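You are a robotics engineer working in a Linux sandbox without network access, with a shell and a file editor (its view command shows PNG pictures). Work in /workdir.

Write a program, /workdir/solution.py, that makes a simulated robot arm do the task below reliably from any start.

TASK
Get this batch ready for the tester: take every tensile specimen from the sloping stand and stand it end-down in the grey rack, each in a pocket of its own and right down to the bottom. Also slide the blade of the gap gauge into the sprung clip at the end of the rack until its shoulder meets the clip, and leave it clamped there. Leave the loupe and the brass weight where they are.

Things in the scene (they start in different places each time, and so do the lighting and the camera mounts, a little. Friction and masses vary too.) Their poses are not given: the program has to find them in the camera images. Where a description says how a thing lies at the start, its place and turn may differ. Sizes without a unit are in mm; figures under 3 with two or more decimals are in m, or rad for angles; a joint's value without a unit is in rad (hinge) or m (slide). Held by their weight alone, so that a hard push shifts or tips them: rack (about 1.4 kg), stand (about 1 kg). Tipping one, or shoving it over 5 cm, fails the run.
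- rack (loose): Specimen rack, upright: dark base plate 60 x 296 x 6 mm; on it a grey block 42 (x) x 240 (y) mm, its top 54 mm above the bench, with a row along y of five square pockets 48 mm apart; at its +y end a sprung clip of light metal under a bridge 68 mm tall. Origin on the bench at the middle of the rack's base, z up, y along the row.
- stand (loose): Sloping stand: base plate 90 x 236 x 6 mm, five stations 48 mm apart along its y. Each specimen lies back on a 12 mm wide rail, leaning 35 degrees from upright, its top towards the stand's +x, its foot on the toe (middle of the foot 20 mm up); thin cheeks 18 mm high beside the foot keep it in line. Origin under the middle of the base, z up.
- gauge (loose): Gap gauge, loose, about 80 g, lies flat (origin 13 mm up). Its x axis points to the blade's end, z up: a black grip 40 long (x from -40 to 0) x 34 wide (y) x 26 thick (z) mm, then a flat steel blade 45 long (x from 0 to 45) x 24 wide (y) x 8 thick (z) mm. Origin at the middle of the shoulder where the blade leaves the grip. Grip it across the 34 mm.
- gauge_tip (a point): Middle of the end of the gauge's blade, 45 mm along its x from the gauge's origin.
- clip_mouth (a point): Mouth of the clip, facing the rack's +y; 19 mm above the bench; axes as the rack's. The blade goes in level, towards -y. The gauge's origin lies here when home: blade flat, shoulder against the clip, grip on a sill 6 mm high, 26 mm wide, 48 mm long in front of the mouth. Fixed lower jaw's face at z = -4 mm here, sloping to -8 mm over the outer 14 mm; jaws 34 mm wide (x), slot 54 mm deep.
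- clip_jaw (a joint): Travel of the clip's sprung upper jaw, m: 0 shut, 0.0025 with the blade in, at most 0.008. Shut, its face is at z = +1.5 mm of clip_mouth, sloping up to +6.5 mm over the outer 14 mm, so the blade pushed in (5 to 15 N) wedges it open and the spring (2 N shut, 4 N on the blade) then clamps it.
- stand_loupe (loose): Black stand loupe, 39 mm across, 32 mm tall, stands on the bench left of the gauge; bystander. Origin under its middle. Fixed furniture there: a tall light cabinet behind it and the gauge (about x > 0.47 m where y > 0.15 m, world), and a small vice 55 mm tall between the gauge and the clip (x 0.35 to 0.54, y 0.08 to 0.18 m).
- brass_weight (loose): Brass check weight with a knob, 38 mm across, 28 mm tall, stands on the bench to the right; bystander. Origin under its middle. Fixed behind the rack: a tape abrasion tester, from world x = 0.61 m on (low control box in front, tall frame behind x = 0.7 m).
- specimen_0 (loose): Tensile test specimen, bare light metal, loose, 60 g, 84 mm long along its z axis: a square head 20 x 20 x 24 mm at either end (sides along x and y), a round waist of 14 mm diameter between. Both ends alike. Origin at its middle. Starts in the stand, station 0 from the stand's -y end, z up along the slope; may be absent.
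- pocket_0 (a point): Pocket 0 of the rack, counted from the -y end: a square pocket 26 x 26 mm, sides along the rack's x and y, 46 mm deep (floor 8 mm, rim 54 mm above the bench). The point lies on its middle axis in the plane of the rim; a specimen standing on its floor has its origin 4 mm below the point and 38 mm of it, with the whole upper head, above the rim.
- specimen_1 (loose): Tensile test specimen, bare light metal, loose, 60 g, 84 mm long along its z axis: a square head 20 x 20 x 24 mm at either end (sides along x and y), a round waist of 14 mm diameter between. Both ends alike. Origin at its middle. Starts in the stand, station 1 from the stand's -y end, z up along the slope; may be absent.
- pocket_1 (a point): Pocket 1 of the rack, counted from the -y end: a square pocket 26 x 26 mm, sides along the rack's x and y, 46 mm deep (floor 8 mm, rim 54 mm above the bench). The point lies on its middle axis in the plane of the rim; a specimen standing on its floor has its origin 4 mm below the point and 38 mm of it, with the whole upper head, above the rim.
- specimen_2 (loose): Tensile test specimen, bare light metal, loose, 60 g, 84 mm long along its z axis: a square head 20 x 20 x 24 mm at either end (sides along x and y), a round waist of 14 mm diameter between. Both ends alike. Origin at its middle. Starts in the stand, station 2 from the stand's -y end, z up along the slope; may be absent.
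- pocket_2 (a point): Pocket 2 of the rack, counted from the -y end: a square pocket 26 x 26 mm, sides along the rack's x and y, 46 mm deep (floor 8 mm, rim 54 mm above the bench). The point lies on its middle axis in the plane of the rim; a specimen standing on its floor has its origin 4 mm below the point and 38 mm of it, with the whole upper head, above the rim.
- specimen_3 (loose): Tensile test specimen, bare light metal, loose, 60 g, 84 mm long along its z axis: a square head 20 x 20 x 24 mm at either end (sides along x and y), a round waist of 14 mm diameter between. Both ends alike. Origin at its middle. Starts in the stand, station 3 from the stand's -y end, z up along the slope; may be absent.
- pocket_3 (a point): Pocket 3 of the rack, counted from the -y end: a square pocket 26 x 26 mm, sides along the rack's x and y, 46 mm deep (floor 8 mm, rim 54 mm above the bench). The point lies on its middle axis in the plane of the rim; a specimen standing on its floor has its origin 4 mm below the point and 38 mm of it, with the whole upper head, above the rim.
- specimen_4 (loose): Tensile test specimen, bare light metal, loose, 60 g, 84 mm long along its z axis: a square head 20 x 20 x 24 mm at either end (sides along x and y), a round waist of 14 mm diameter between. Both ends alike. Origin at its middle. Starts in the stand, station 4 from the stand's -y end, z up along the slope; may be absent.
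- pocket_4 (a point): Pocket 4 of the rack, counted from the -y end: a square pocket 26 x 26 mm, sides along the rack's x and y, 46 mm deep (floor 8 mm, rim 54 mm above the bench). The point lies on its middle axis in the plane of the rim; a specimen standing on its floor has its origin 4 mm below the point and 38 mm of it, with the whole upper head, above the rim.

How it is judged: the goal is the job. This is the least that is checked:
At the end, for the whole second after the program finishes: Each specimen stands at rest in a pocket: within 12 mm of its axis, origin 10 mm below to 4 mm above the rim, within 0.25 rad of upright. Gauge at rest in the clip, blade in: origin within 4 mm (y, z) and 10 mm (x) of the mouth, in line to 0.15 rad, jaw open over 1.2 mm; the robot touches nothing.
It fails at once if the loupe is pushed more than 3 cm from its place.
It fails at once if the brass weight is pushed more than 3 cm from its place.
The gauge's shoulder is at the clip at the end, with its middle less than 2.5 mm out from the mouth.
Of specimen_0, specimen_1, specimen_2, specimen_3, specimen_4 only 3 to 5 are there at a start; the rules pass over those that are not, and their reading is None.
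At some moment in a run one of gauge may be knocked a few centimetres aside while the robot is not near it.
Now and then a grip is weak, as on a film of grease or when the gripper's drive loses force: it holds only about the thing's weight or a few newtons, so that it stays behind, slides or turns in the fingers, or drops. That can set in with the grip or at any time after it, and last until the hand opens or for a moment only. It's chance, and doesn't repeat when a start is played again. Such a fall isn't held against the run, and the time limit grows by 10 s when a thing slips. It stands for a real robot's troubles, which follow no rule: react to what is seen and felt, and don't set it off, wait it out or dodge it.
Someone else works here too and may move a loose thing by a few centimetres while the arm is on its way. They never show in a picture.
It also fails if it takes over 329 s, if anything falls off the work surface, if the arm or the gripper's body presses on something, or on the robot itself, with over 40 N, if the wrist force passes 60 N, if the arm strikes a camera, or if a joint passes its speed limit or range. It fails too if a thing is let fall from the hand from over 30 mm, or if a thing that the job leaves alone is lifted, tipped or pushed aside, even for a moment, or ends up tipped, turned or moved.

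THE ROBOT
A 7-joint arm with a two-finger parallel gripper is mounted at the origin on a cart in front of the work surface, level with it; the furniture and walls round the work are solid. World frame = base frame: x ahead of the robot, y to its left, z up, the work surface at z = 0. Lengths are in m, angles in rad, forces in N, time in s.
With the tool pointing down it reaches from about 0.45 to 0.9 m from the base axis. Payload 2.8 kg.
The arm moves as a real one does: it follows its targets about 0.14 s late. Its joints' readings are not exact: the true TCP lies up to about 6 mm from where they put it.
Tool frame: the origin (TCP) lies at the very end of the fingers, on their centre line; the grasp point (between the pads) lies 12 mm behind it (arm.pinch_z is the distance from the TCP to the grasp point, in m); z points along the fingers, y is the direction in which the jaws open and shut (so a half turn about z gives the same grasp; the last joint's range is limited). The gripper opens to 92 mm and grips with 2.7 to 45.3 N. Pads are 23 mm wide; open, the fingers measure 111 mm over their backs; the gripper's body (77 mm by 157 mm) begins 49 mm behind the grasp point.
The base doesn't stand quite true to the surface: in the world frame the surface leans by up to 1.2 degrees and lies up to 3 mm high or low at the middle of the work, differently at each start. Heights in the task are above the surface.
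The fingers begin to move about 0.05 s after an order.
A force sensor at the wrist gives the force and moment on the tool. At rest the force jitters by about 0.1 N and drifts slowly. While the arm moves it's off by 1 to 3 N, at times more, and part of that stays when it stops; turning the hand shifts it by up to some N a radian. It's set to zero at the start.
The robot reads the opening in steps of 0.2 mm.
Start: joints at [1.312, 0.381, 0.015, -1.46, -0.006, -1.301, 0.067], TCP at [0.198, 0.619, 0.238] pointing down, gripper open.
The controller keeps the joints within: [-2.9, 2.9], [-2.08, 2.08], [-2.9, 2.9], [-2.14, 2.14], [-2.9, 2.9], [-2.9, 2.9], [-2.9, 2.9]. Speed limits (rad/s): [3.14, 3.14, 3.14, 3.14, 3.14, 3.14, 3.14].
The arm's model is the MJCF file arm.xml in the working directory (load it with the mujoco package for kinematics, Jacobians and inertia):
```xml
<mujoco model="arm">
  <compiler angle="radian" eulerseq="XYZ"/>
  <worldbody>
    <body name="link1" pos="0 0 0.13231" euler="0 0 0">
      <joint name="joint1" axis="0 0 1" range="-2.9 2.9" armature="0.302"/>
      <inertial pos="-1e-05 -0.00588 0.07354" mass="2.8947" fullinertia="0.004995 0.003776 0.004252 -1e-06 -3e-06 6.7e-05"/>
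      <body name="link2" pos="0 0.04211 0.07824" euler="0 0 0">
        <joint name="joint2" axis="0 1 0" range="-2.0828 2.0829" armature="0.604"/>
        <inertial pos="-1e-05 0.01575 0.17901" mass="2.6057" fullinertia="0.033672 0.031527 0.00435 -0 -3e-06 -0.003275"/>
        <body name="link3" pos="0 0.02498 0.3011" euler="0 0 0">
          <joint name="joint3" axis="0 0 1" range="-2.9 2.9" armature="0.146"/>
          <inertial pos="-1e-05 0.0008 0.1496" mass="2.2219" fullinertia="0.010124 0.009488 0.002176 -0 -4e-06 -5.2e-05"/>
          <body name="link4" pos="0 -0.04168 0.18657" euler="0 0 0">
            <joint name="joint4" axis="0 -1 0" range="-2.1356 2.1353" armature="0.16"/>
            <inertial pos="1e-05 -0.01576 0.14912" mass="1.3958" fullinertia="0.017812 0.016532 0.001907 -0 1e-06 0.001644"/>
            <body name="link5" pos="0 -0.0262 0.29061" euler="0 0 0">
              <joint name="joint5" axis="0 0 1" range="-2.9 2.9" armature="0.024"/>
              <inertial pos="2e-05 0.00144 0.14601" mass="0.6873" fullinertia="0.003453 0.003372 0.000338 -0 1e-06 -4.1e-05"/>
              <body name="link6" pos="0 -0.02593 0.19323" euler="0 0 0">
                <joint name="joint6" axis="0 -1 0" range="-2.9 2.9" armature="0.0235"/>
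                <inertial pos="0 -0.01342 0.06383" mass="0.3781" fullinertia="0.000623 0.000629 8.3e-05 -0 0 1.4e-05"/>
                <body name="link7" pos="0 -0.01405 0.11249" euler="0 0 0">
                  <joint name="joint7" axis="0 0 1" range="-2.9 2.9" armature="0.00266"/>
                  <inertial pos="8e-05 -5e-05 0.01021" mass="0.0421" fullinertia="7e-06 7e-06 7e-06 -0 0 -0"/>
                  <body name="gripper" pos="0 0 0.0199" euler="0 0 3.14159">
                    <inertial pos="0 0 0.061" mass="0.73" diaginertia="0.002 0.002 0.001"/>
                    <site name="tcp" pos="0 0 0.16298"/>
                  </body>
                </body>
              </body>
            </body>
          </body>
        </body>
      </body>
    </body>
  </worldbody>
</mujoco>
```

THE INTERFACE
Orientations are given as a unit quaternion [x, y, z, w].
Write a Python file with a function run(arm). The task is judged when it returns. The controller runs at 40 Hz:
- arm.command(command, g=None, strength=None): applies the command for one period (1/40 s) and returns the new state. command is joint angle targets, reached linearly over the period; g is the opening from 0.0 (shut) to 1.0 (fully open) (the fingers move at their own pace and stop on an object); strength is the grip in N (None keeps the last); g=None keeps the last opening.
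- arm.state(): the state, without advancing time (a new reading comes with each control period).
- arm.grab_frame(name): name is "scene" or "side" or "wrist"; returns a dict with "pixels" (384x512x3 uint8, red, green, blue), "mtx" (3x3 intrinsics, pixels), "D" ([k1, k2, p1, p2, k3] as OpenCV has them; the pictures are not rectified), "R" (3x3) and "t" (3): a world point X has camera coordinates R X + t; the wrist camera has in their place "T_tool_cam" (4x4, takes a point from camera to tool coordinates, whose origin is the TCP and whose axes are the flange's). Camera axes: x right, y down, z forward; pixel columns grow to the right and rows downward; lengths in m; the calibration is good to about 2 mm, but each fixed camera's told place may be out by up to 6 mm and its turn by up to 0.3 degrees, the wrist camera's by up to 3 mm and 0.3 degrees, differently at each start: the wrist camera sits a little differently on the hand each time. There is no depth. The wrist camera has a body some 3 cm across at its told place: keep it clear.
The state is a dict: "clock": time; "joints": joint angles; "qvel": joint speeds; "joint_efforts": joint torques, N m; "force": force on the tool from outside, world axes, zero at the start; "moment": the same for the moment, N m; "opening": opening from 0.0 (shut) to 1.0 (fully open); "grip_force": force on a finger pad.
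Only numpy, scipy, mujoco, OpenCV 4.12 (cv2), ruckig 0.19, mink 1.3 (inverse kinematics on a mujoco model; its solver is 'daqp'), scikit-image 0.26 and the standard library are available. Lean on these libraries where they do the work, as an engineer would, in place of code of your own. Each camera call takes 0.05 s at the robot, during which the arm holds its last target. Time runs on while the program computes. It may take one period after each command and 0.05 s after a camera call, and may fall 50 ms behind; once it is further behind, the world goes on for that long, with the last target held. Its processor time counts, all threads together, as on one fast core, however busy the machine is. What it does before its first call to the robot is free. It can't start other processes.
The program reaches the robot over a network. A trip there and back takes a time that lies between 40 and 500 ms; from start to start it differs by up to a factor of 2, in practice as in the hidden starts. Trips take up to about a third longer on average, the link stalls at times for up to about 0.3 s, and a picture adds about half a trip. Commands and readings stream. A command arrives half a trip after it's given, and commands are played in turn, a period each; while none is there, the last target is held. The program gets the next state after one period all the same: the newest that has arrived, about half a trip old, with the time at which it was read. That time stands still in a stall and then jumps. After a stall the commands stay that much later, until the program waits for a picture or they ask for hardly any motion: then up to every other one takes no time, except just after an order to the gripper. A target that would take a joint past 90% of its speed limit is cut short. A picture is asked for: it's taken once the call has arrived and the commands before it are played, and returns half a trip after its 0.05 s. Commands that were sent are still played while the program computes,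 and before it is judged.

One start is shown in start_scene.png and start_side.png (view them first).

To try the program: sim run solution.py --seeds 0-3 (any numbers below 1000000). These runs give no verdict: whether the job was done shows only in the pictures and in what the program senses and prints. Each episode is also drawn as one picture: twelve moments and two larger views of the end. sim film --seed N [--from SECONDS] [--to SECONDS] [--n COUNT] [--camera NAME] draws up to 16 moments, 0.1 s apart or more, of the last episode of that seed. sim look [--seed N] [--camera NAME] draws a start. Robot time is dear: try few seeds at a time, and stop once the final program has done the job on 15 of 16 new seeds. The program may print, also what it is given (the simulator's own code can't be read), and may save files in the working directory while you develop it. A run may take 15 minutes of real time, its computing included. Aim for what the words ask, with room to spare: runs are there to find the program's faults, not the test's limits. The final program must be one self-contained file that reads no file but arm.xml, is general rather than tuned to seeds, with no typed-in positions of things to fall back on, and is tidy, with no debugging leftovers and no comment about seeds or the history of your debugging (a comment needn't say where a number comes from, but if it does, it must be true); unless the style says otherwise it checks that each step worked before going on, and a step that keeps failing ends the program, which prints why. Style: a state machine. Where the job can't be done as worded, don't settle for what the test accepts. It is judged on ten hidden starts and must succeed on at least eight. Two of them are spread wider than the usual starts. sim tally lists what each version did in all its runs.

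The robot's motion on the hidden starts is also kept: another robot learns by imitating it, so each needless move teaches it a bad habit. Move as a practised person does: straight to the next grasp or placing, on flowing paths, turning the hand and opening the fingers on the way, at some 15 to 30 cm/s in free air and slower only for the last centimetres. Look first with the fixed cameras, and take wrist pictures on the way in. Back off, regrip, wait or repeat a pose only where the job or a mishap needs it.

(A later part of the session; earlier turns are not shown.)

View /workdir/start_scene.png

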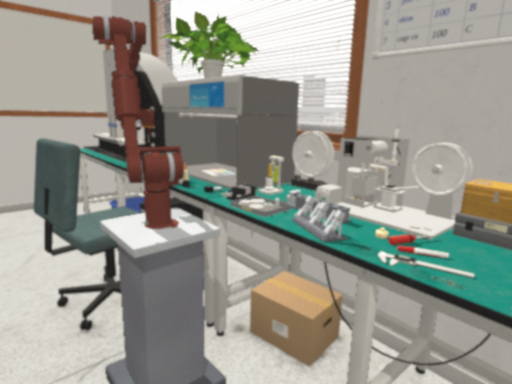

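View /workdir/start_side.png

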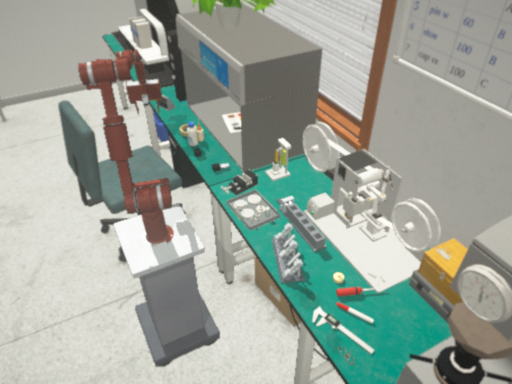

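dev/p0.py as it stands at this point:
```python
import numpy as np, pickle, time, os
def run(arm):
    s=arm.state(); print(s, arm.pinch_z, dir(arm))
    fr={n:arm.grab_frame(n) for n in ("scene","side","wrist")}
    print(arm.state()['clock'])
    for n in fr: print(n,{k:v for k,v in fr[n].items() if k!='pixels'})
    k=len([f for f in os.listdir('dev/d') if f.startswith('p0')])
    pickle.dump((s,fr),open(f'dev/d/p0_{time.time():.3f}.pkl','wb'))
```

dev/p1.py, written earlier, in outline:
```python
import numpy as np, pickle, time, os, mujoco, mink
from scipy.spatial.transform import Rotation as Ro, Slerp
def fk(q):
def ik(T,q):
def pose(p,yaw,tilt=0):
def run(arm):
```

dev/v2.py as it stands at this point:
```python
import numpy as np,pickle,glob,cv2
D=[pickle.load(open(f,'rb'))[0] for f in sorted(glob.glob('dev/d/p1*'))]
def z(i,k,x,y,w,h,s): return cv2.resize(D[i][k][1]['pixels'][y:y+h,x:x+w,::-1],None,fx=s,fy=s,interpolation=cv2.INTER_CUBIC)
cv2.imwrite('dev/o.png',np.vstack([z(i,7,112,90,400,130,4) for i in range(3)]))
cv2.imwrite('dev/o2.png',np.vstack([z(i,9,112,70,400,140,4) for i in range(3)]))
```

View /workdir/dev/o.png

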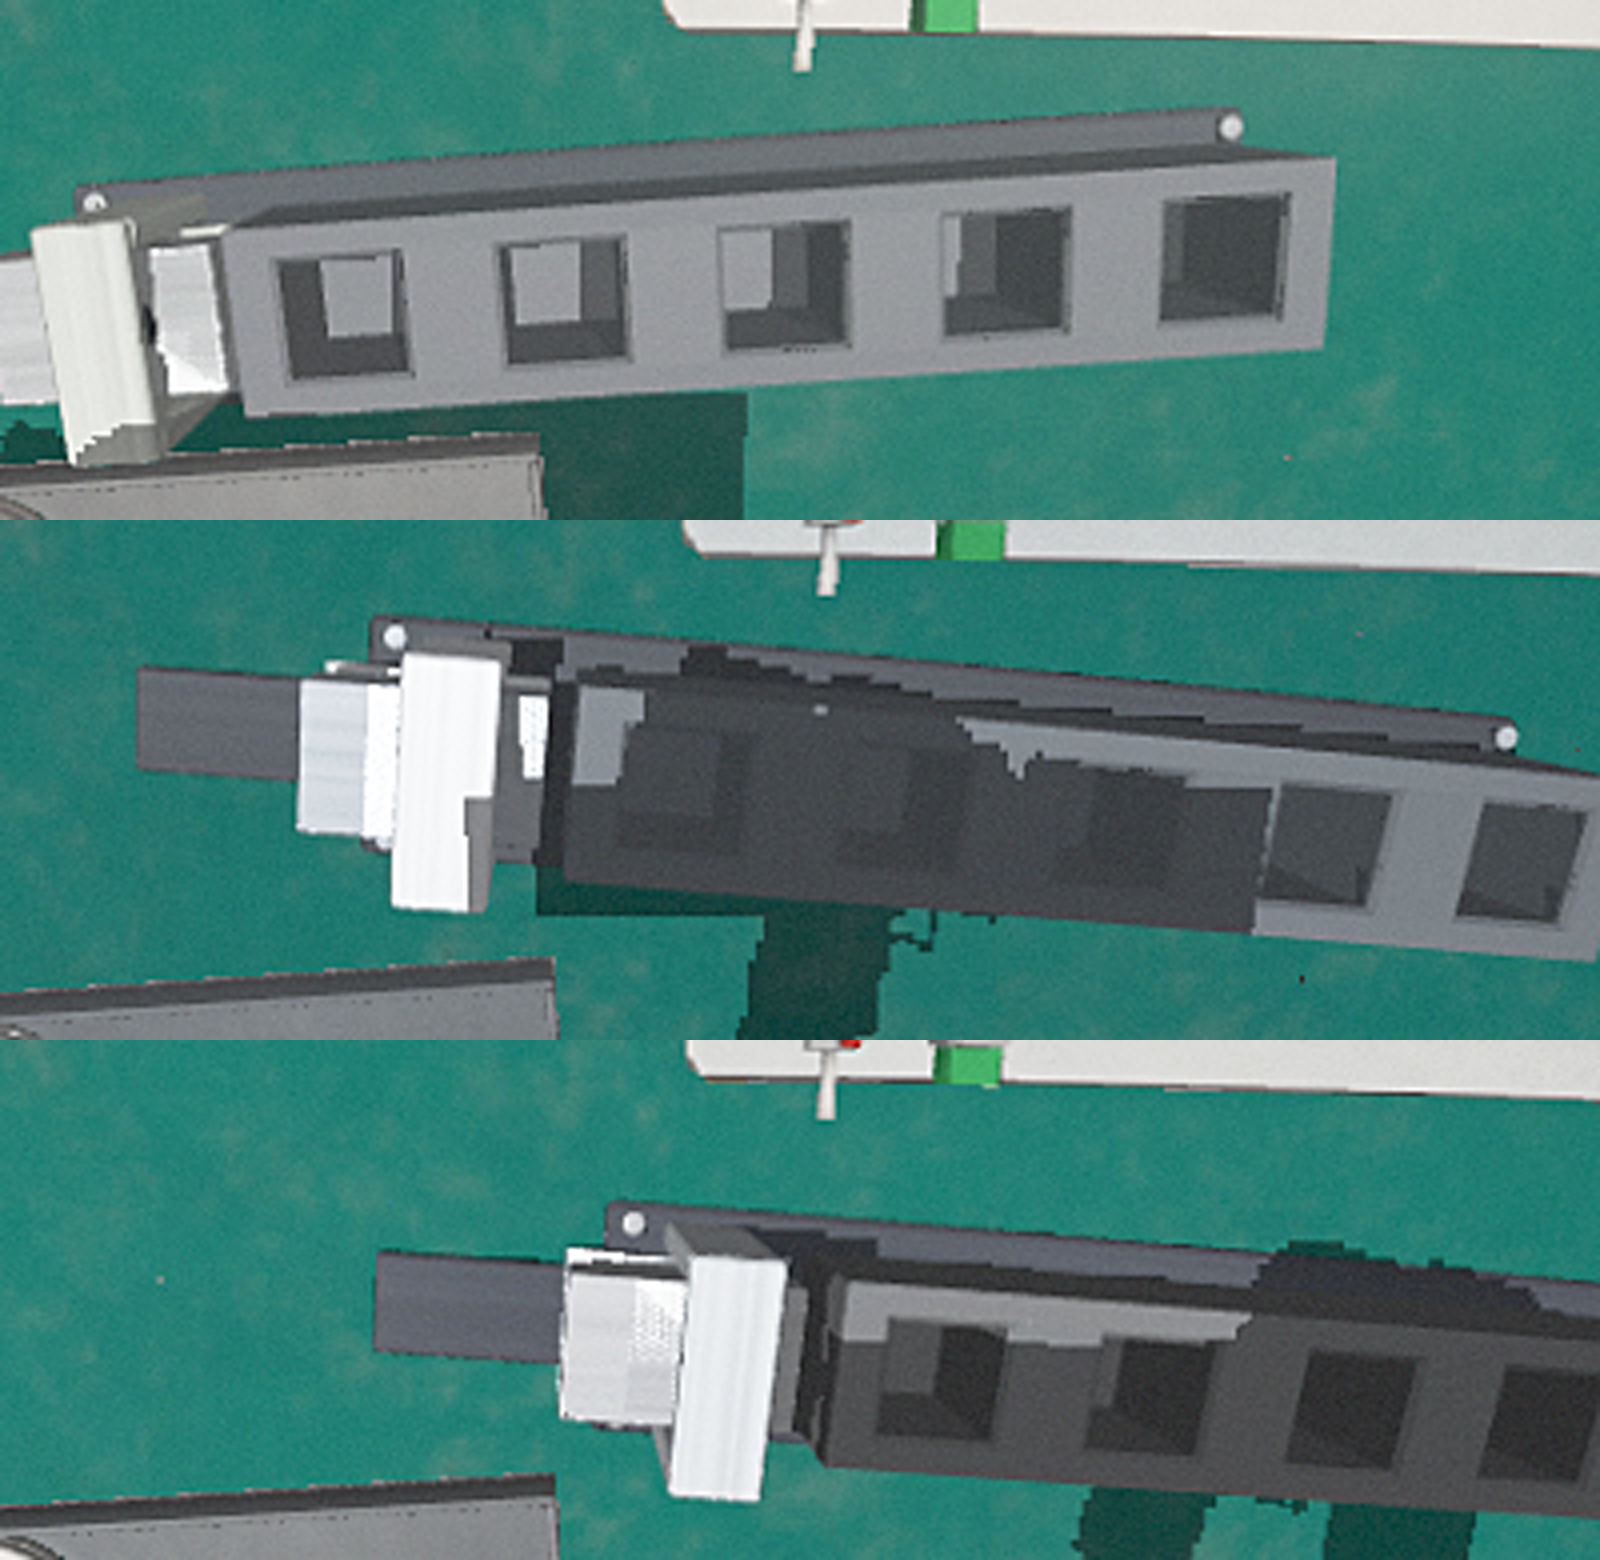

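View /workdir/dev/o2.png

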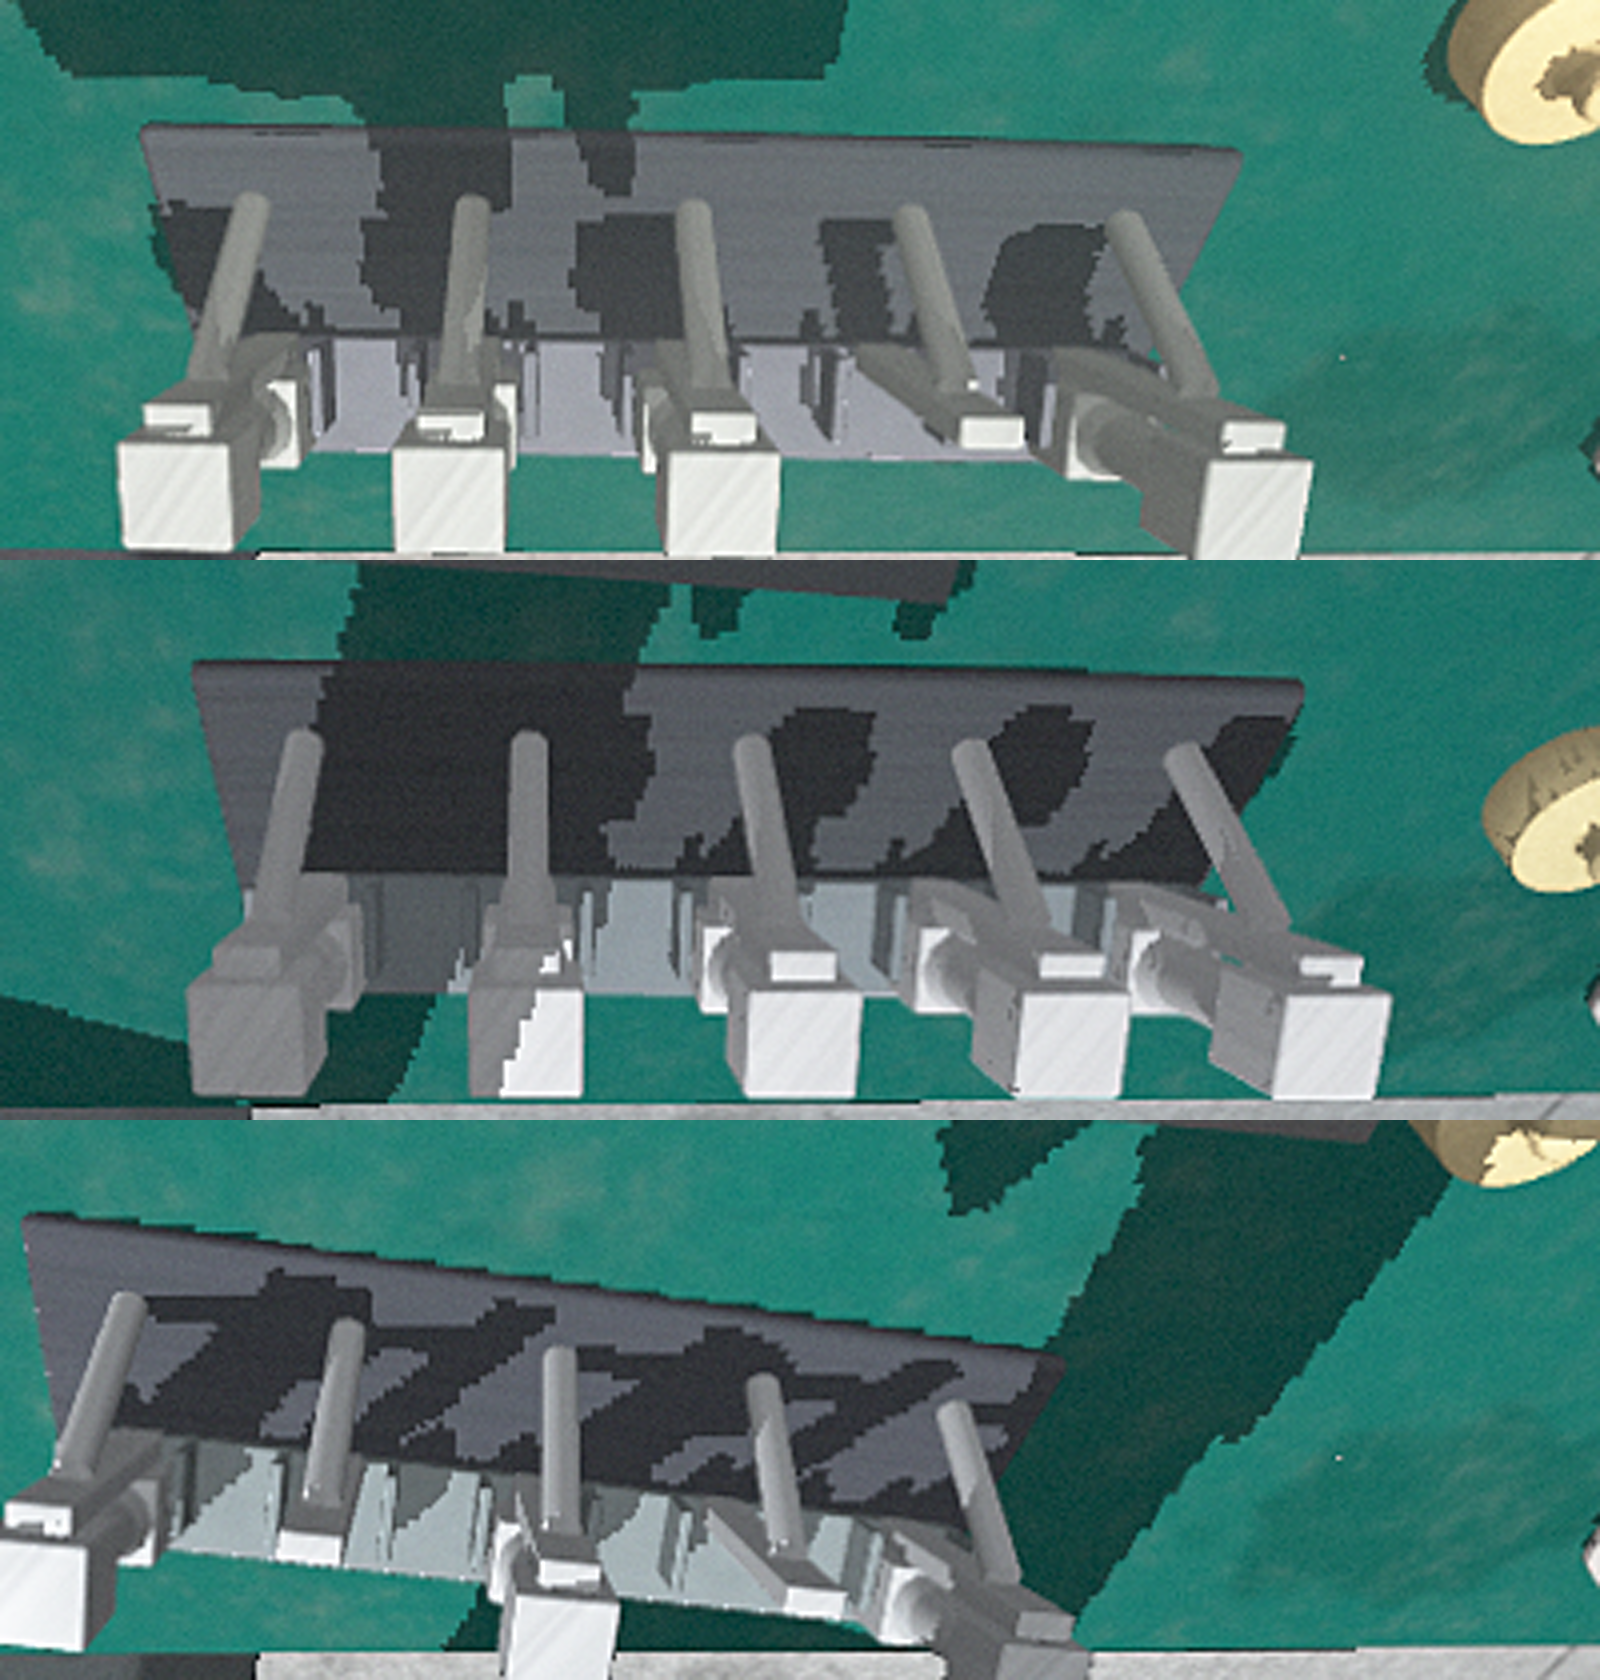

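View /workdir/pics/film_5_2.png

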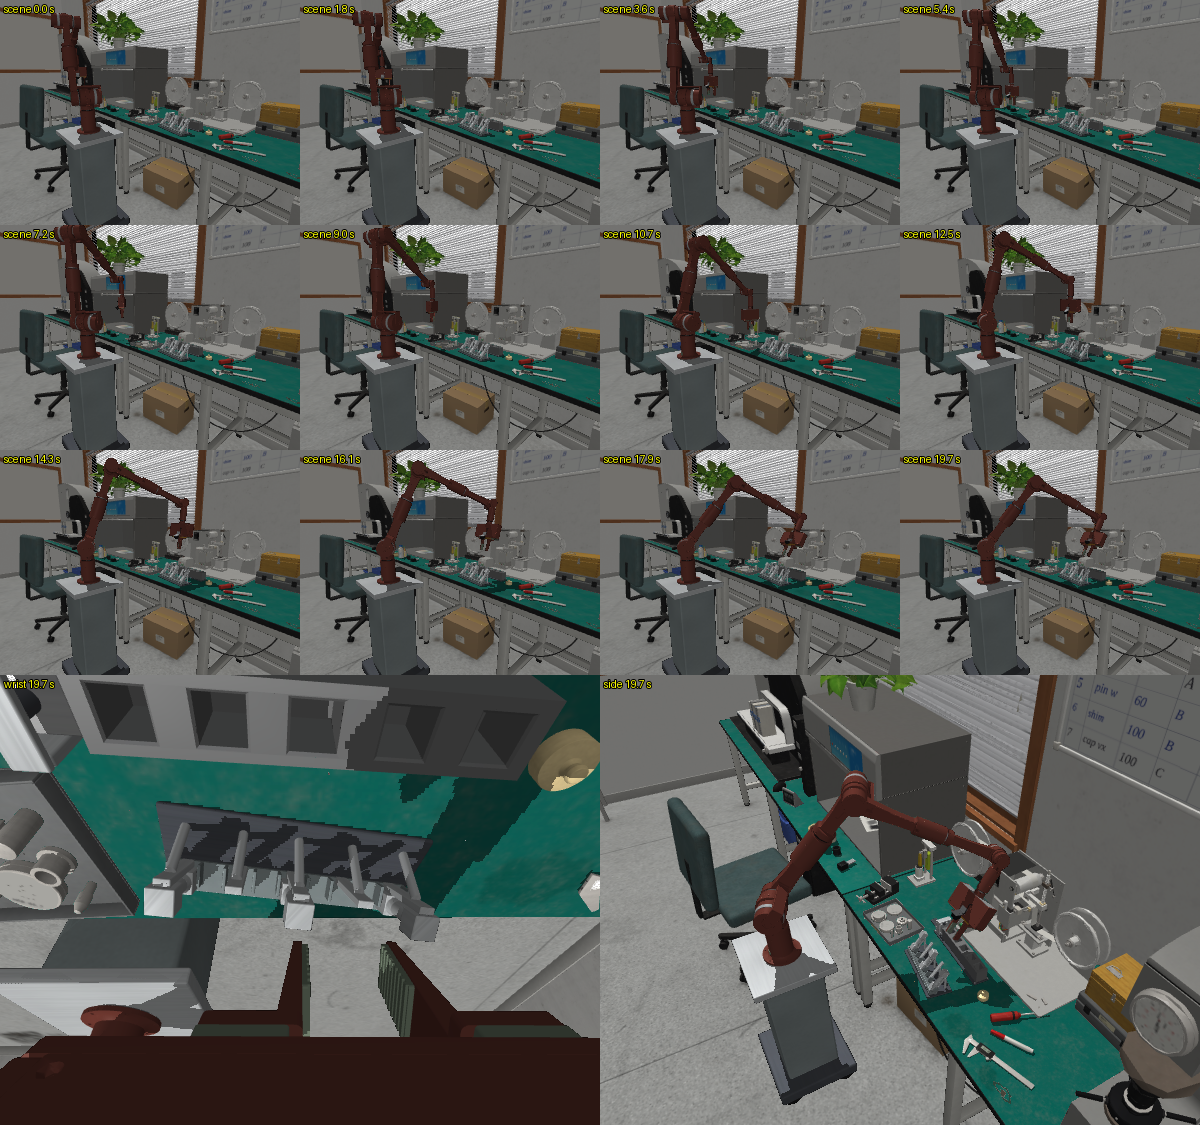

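```bash
cd /workdir; sed -i 's/^    s=arm.state(); print.*/    s=arm.state()/; /for n in fr: print/d' dev/p0.py; rm dev/d/p0*; sim run dev/p0.py --seeds 3-14 | grep -v -e drawn -e peaks -e printed | tr '\n' ' '
cat > dev/v3.py <<'E'
import numpy as np,pickle,glob,cv2
rows=[]
for f in sorted(glob.glob('dev/d/p0*')):
    s,fr=pickle.load(open(f,'rb')); c=fr['side']
    xs=np.arange(0.7,0.28,-0.002); ys=np.arange(0.55,-0.6,-0.002)
    X,Y=np.meshgrid(xs,ys,indexing='ij'); P=np.stack([X,Y,0*X+.02],-1).reshape(-1,3)
    uv=cv2.projectPoints(P,cv2.Rodrigues(c['R'])[0],c['t'],c['mtx'],c['D'])[0].reshape(*X.shape,2).astype('f4')
    rows.append(cv2.remap(c['pixels'],uv,None,cv2.INTER_CUBIC))
cv2.imwrite('dev/o.png',np.vstack([np.hstack(rows[i:i+3]) for i in range(0,12,3)])[...,::-1])
import sys; sys.path.insert(0,'dev'); import p1
D=[pickle.load(open(f,'rb'))[0] for f in sorted(glob.glob('dev/d/p1*'))]
def bp(i,k,uv,z):
    _,c,s=D[i][k]; T=p1.fk(s['joints'])@c['T_tool_cam']
    n=cv2.undistortPoints(np.array(uv,float).reshape(-1,1,2),c['mtx'],c['D']).reshape(-1,2); d=np.c_[n,np.ones(len(n))]@T[:3,:3].T
    return T[:3,3]+d*((z-T[2,3])/d[:,2])[:,None]
def zz(p,off): return [(112+(x+.5)/4-.5,90+(y-off+.5)/4-.5) for x,y in p]
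for i,off,L in[(1,520,dict(sill=(.006,[(138,667),(137,768)]),base=(.006,[(372,617),(1515,717)]),bridge=(.068,[(403,654),(501,660),(392,908),(486,912)]),jaw=(.03,[(301,680),(298,831)]),block=(.054,[(578,686),(565,878),(1595,960)]),p1=(.054,[(1280,786),(1392,792),(1372,908)]),p0=(.054,[(1485,802),(1590,808),(1560,922),(1455,917)]))),
  (0,0,dict(base=(.006,[(78,187),(1240,108)]),block=(.054,[(222,232),(246,416),(1335,158),(1324,348)]),p4=(.054,[(274,257),(402,248),(413,376),(289,385)]),p0=(.054,[(1163,199),(1292,192),(1283,320),(1158,327)]),bridge=(.068,[(32,229),(130,220),(73,466),(160,460)])))]:
    b=bp(i,7,zz(L['base'][1],off),.006); ey=b[0]-b[1]; print('len',np.linalg.norm(ey)); ey/=np.linalg.norm(ey); ex=np.cross(ey,[0,0,1]); o=b.mean(0)-.03*ex
    for k,(z,p) in L.items(): print(k,((bp(i,7,zz(p,off),z)-o)@np.c_[ex,ey]*1e3).round(1).tolist())
def z(i,k,x,y,w,h,s): return cv2.resize((255*(D[i][k][1]['pixels'][y:y+h,x:x+w,::-1]/255)**.6).astype('u1'),None,fx=s,fy=s,interpolation=cv2.INTER_CUBIC)
cv2.imwrite('dev/o2.png',np.vstack([z(0,3,130,210,380,130,4),z(0,9,130,210,380,130,4),np.hstack([z(0,4,250,30,190,190,4),z(2,4,150,30,190,190,4)])]))
E
python dev/v3.py
```

View /workdir/dev/o.png

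View /workdir/dev/o2.png

```text
seed 3: ran (2.07 s)     0.7 seed 4: ran (2.15 s)     0.7667 seed 5: ran (2.09 s)     0.7333 seed 6: ran (2.02 s)     0.6667 seed 7: ran (1.98 s)     0.625 seed 8: ran (2.13 s)     0.75 seed 9: ran (1.89 s)     0.55 seed 10: ran (2.15 s)     0.775 seed 11: ran (2.23 s)     0.8417 seed 12: ran (2.23 s)     0.85 seed 13: ran (2.1 s)     0.7333 seed 14: ran (2.14 s)     0.7583 12 run len 0.295177816062286
sill [[13.5, 205.7], [-12.0, 206.1]]
base [[30.0, 147.6], [30.0, -147.6]]
bridge [[26.3, 132.1], [26.6, 112.5], [-26.4, 132.0], [-25.8, 112.2]]
jaw [[15.7, 159.9], [-19.9, 159.7]]
block [[21.4, 96.5], [-20.6, 95.9], [-21.2, -145.6]]
p1 [[12.6, -59.2], [13.4, -85.3], [-13.2, -87.2]]
p0 [[13.1, -107.8], [14.0, -133.7], [-12.9, -134.0], [-13.7, -107.7]]
len 0.292966954491998
base [[30.0, 146.5], [30.0, -146.5]]
block [[21.9, 97.8], [-19.5, 98.1], [22.0, -142.9], [-20.4, -143.9]]
p4 [[15.7, 87.3], [15.7, 59.4], [-12.8, 59.9], [-13.0, 87.6]]
p0 [[15.4, -105.1], [15.2, -133.8], [-13.3, -133.9], [-13.0, -105.4]]
bridge [[27.2, 133.1], [27.5, 112.5], [-24.2, 133.2], [-24.1, 114.1]]
```

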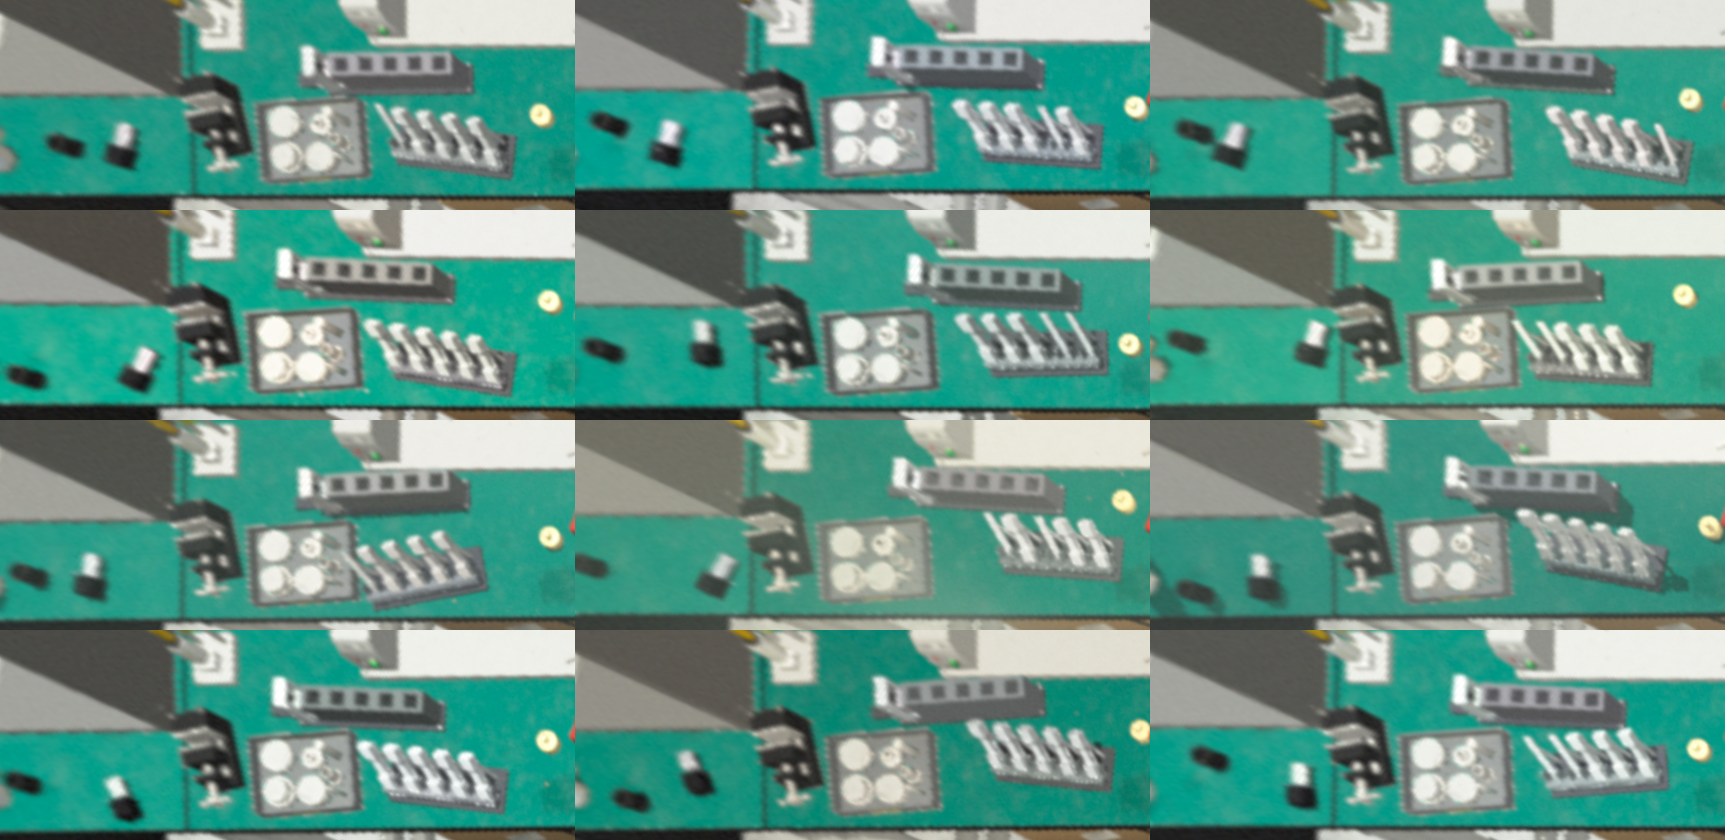

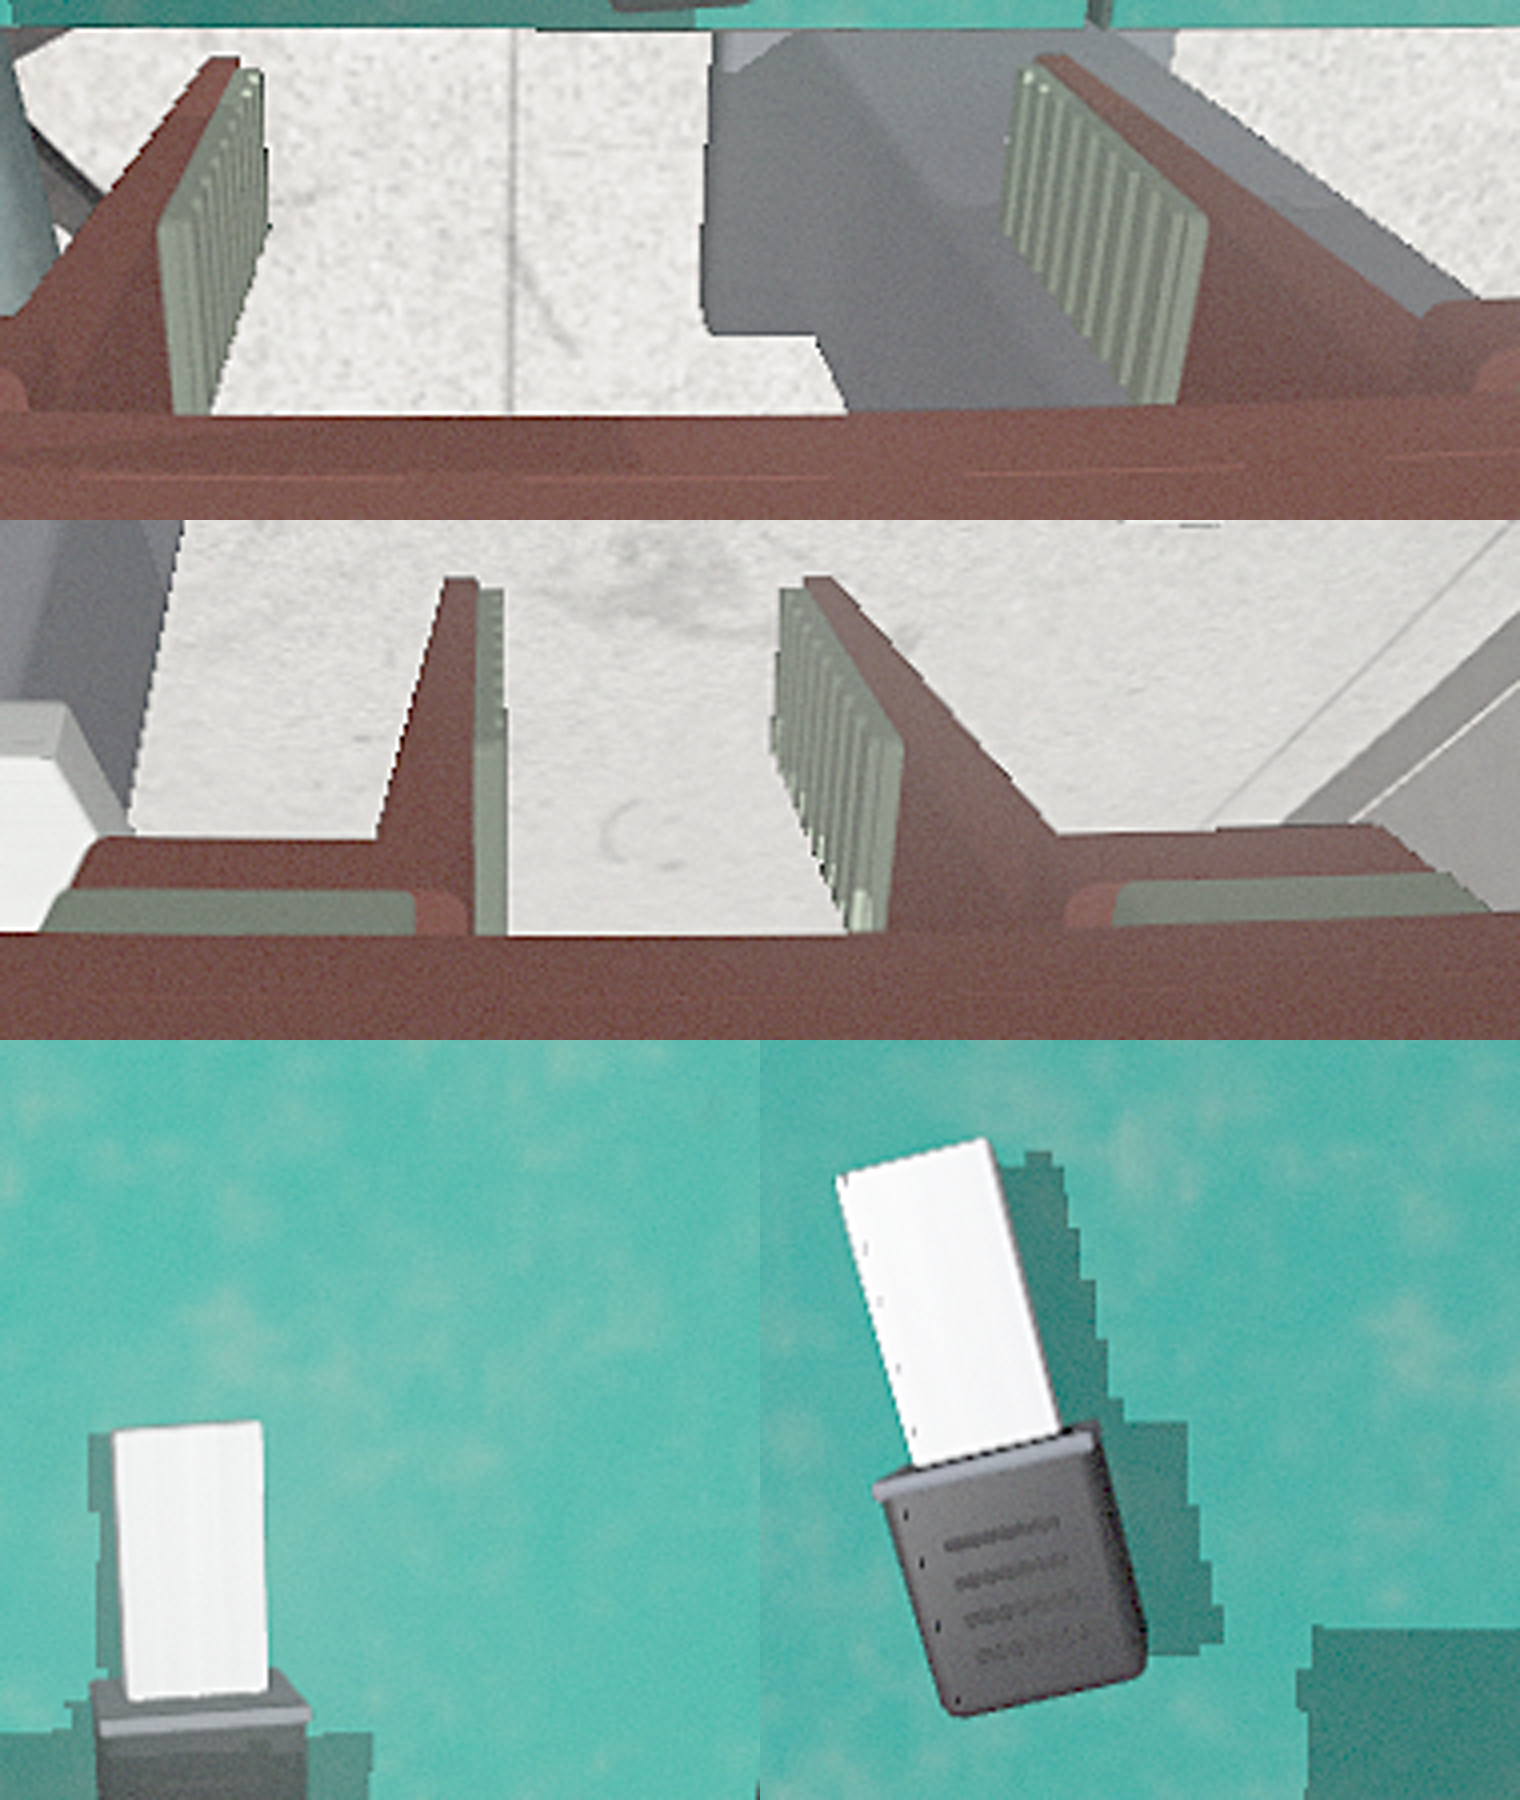

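```bash
cd /workdir; cat > dev/v4.py <<'E'
import numpy as np,pickle,glob,cv2
import sys; sys.path.insert(0,'dev'); import p1
D=[pickle.load(open(f,'rb'))[0] for f in sorted(glob.glob('dev/d/p1*'))]
def rays(c,T,uv):
    n=cv2.undistortPoints(np.array(uv,float).reshape(-1,1,2),c['mtx'],c['D']).reshape(-1,2); return T[:3,3],np.c_[n,np.ones(len(n))]@T[:3,:3].T
def bp(i,k,uv,z):
    _,c,s=D[i][k]; o,d=rays(c,p1.fk(s['joints'])@c['T_tool_cam'],uv)
    return o+d*((z-o[2])/d[:,2])[:,None]
zz=lambda p,off,x0=112,y0=70:[(x0+(x+.5)/4-.5,y0+(y-off+.5)/4-.5) for x,y in p]
def byspace(i,k,uv,dist):
    z=min(np.arange(-.02,.12,.0002),key=lambda z:abs(np.linalg.norm(np.subtract(*bp(i,k,uv,z)))-dist)); return bp(i,k,uv,z)
for i,off,L in[(0,0,dict(base=([(140,128),(1243,155)],.236),top=([(176,498),(1252,514)],.192),rail=([(177,419),(1253,436)],.192),railb=([(177,405),(1253,422)],.192),post=([(252,205),(1124,222)],.192))),
 (1,560,dict(base=([(192,664),(1305,686)],.236),top=([(247,1041),(1328,1046)],.192),rail=([(247,961),(1332,969)],.192),post=([(305,742),(1183,756)],.192)))]:
    b=byspace(i,9,zz(L['base'][0],off),.236);ey=b[0]-b[1];ey/=np.linalg.norm(ey); ex=np.cross(ey,[0,0,1]); o=b.mean(0)-.045*ex-[0,0,.006]; print(o)
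    for k,(p,d) in L.items(): print(k,((byspace(i,9,zz(p,off),d)-o)@np.c_[ex,ey,[0,0,1]]*1e3).round(1).tolist())
# fingers: symmetric pairs
c=D[0][3][1]
from scipy.optimize import least_squares
F=dict(tipout=[(212,58),(1062,54),(445,578),(831,576)],tipin=[(240,58),(1035,54),(478,578),(804,576)],padtip=[(263,70),(1018,68),(503,589),(780,589)],padroot=[(190,218),(1178,212),(503,745),(874,742)],padfar=[(270,226),(1002,229),(507,750),(771,748)],root=[(28,315),(1420,322),(377,838),(1057,833)])
for k,p in F.items():
    uv=zz(p[:2],0,130,210)+zz(p[2:],520,130,210); o,d=rays(c,c['T_tool_cam'],uv); d/=np.linalg.norm(d,axis=1)[:,None]
    def r(x):
        P=np.array([[x[0],x[3]+s*(w+x[1]),x[2]] for w in(.046,.017) for s in(-1,1)]); return np.cross(P-o,d).ravel()
    s=least_squares(r,np.zeros(4)); print(k,(s.x*1e3).round(1),np.abs(s.fun).max().round(4))
def z(i,k,x,y,w,h,s): return cv2.resize((255*(D[i][k][1]['pixels'][y:y+h,x:x+w,::-1]/255)**.7).astype('u1'),None,fx=s,fy=s,interpolation=cv2.INTER_CUBIC)
cv2.imwrite('dev/o.png',np.vstack([z(0,8,130,110,330,110,5),z(2,8,100,110,330,110,5),np.hstack([z(i,6,190,0,110,110,5) for i in range(3)])]))
E
python dev/v4.py
```

View /workdir/dev/o.png

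```text
[ 4.24424938e-01 -3.67972577e-01 -1.33573708e-16]
base [[45.0, 118.0, 6.0], [45.0, -118.0, 6.0]]
top [[28.9, 96.5, 92.0], [29.0, -95.6, 92.0]]
rail [[37.8, 96.5, 81.4], [38.2, -95.4, 81.4]]
railb [[39.3, 96.6, 79.4], [39.8, -95.4, 79.4]]
post [[28.5, 96.2, 10.4], [29.2, -95.7, 10.4]]
[ 0.42978783 -0.38021548 -0.0018    ]
base [[45.0, 118.0, 6.0], [45.0, -118.0, 6.0]]
top [[26.5, 95.7, 91.8], [28.2, -96.2, 91.8]]
rail [[36.2, 95.6, 81.8], [37.7, -96.3, 81.8]]
post [[28.2, 96.2, 10.0], [28.6, -95.9, 10.0]]
tipout [ 9.4  6.9  1.8 -1.6] 0.0001
tipin [ 9.9  3.   0.5 -1.6] 0.0001
padtip [ 9.5 -0.3 -2.4 -1.7] 0.0001
padroot [  9.7   0.2 -39.1  -1.6] 0.0003
padfar [-10.6  -0.8  -4.9  -1.8] 0.0004
root [ 10.6  10.  -56.7  -1.3] 0.0009
```

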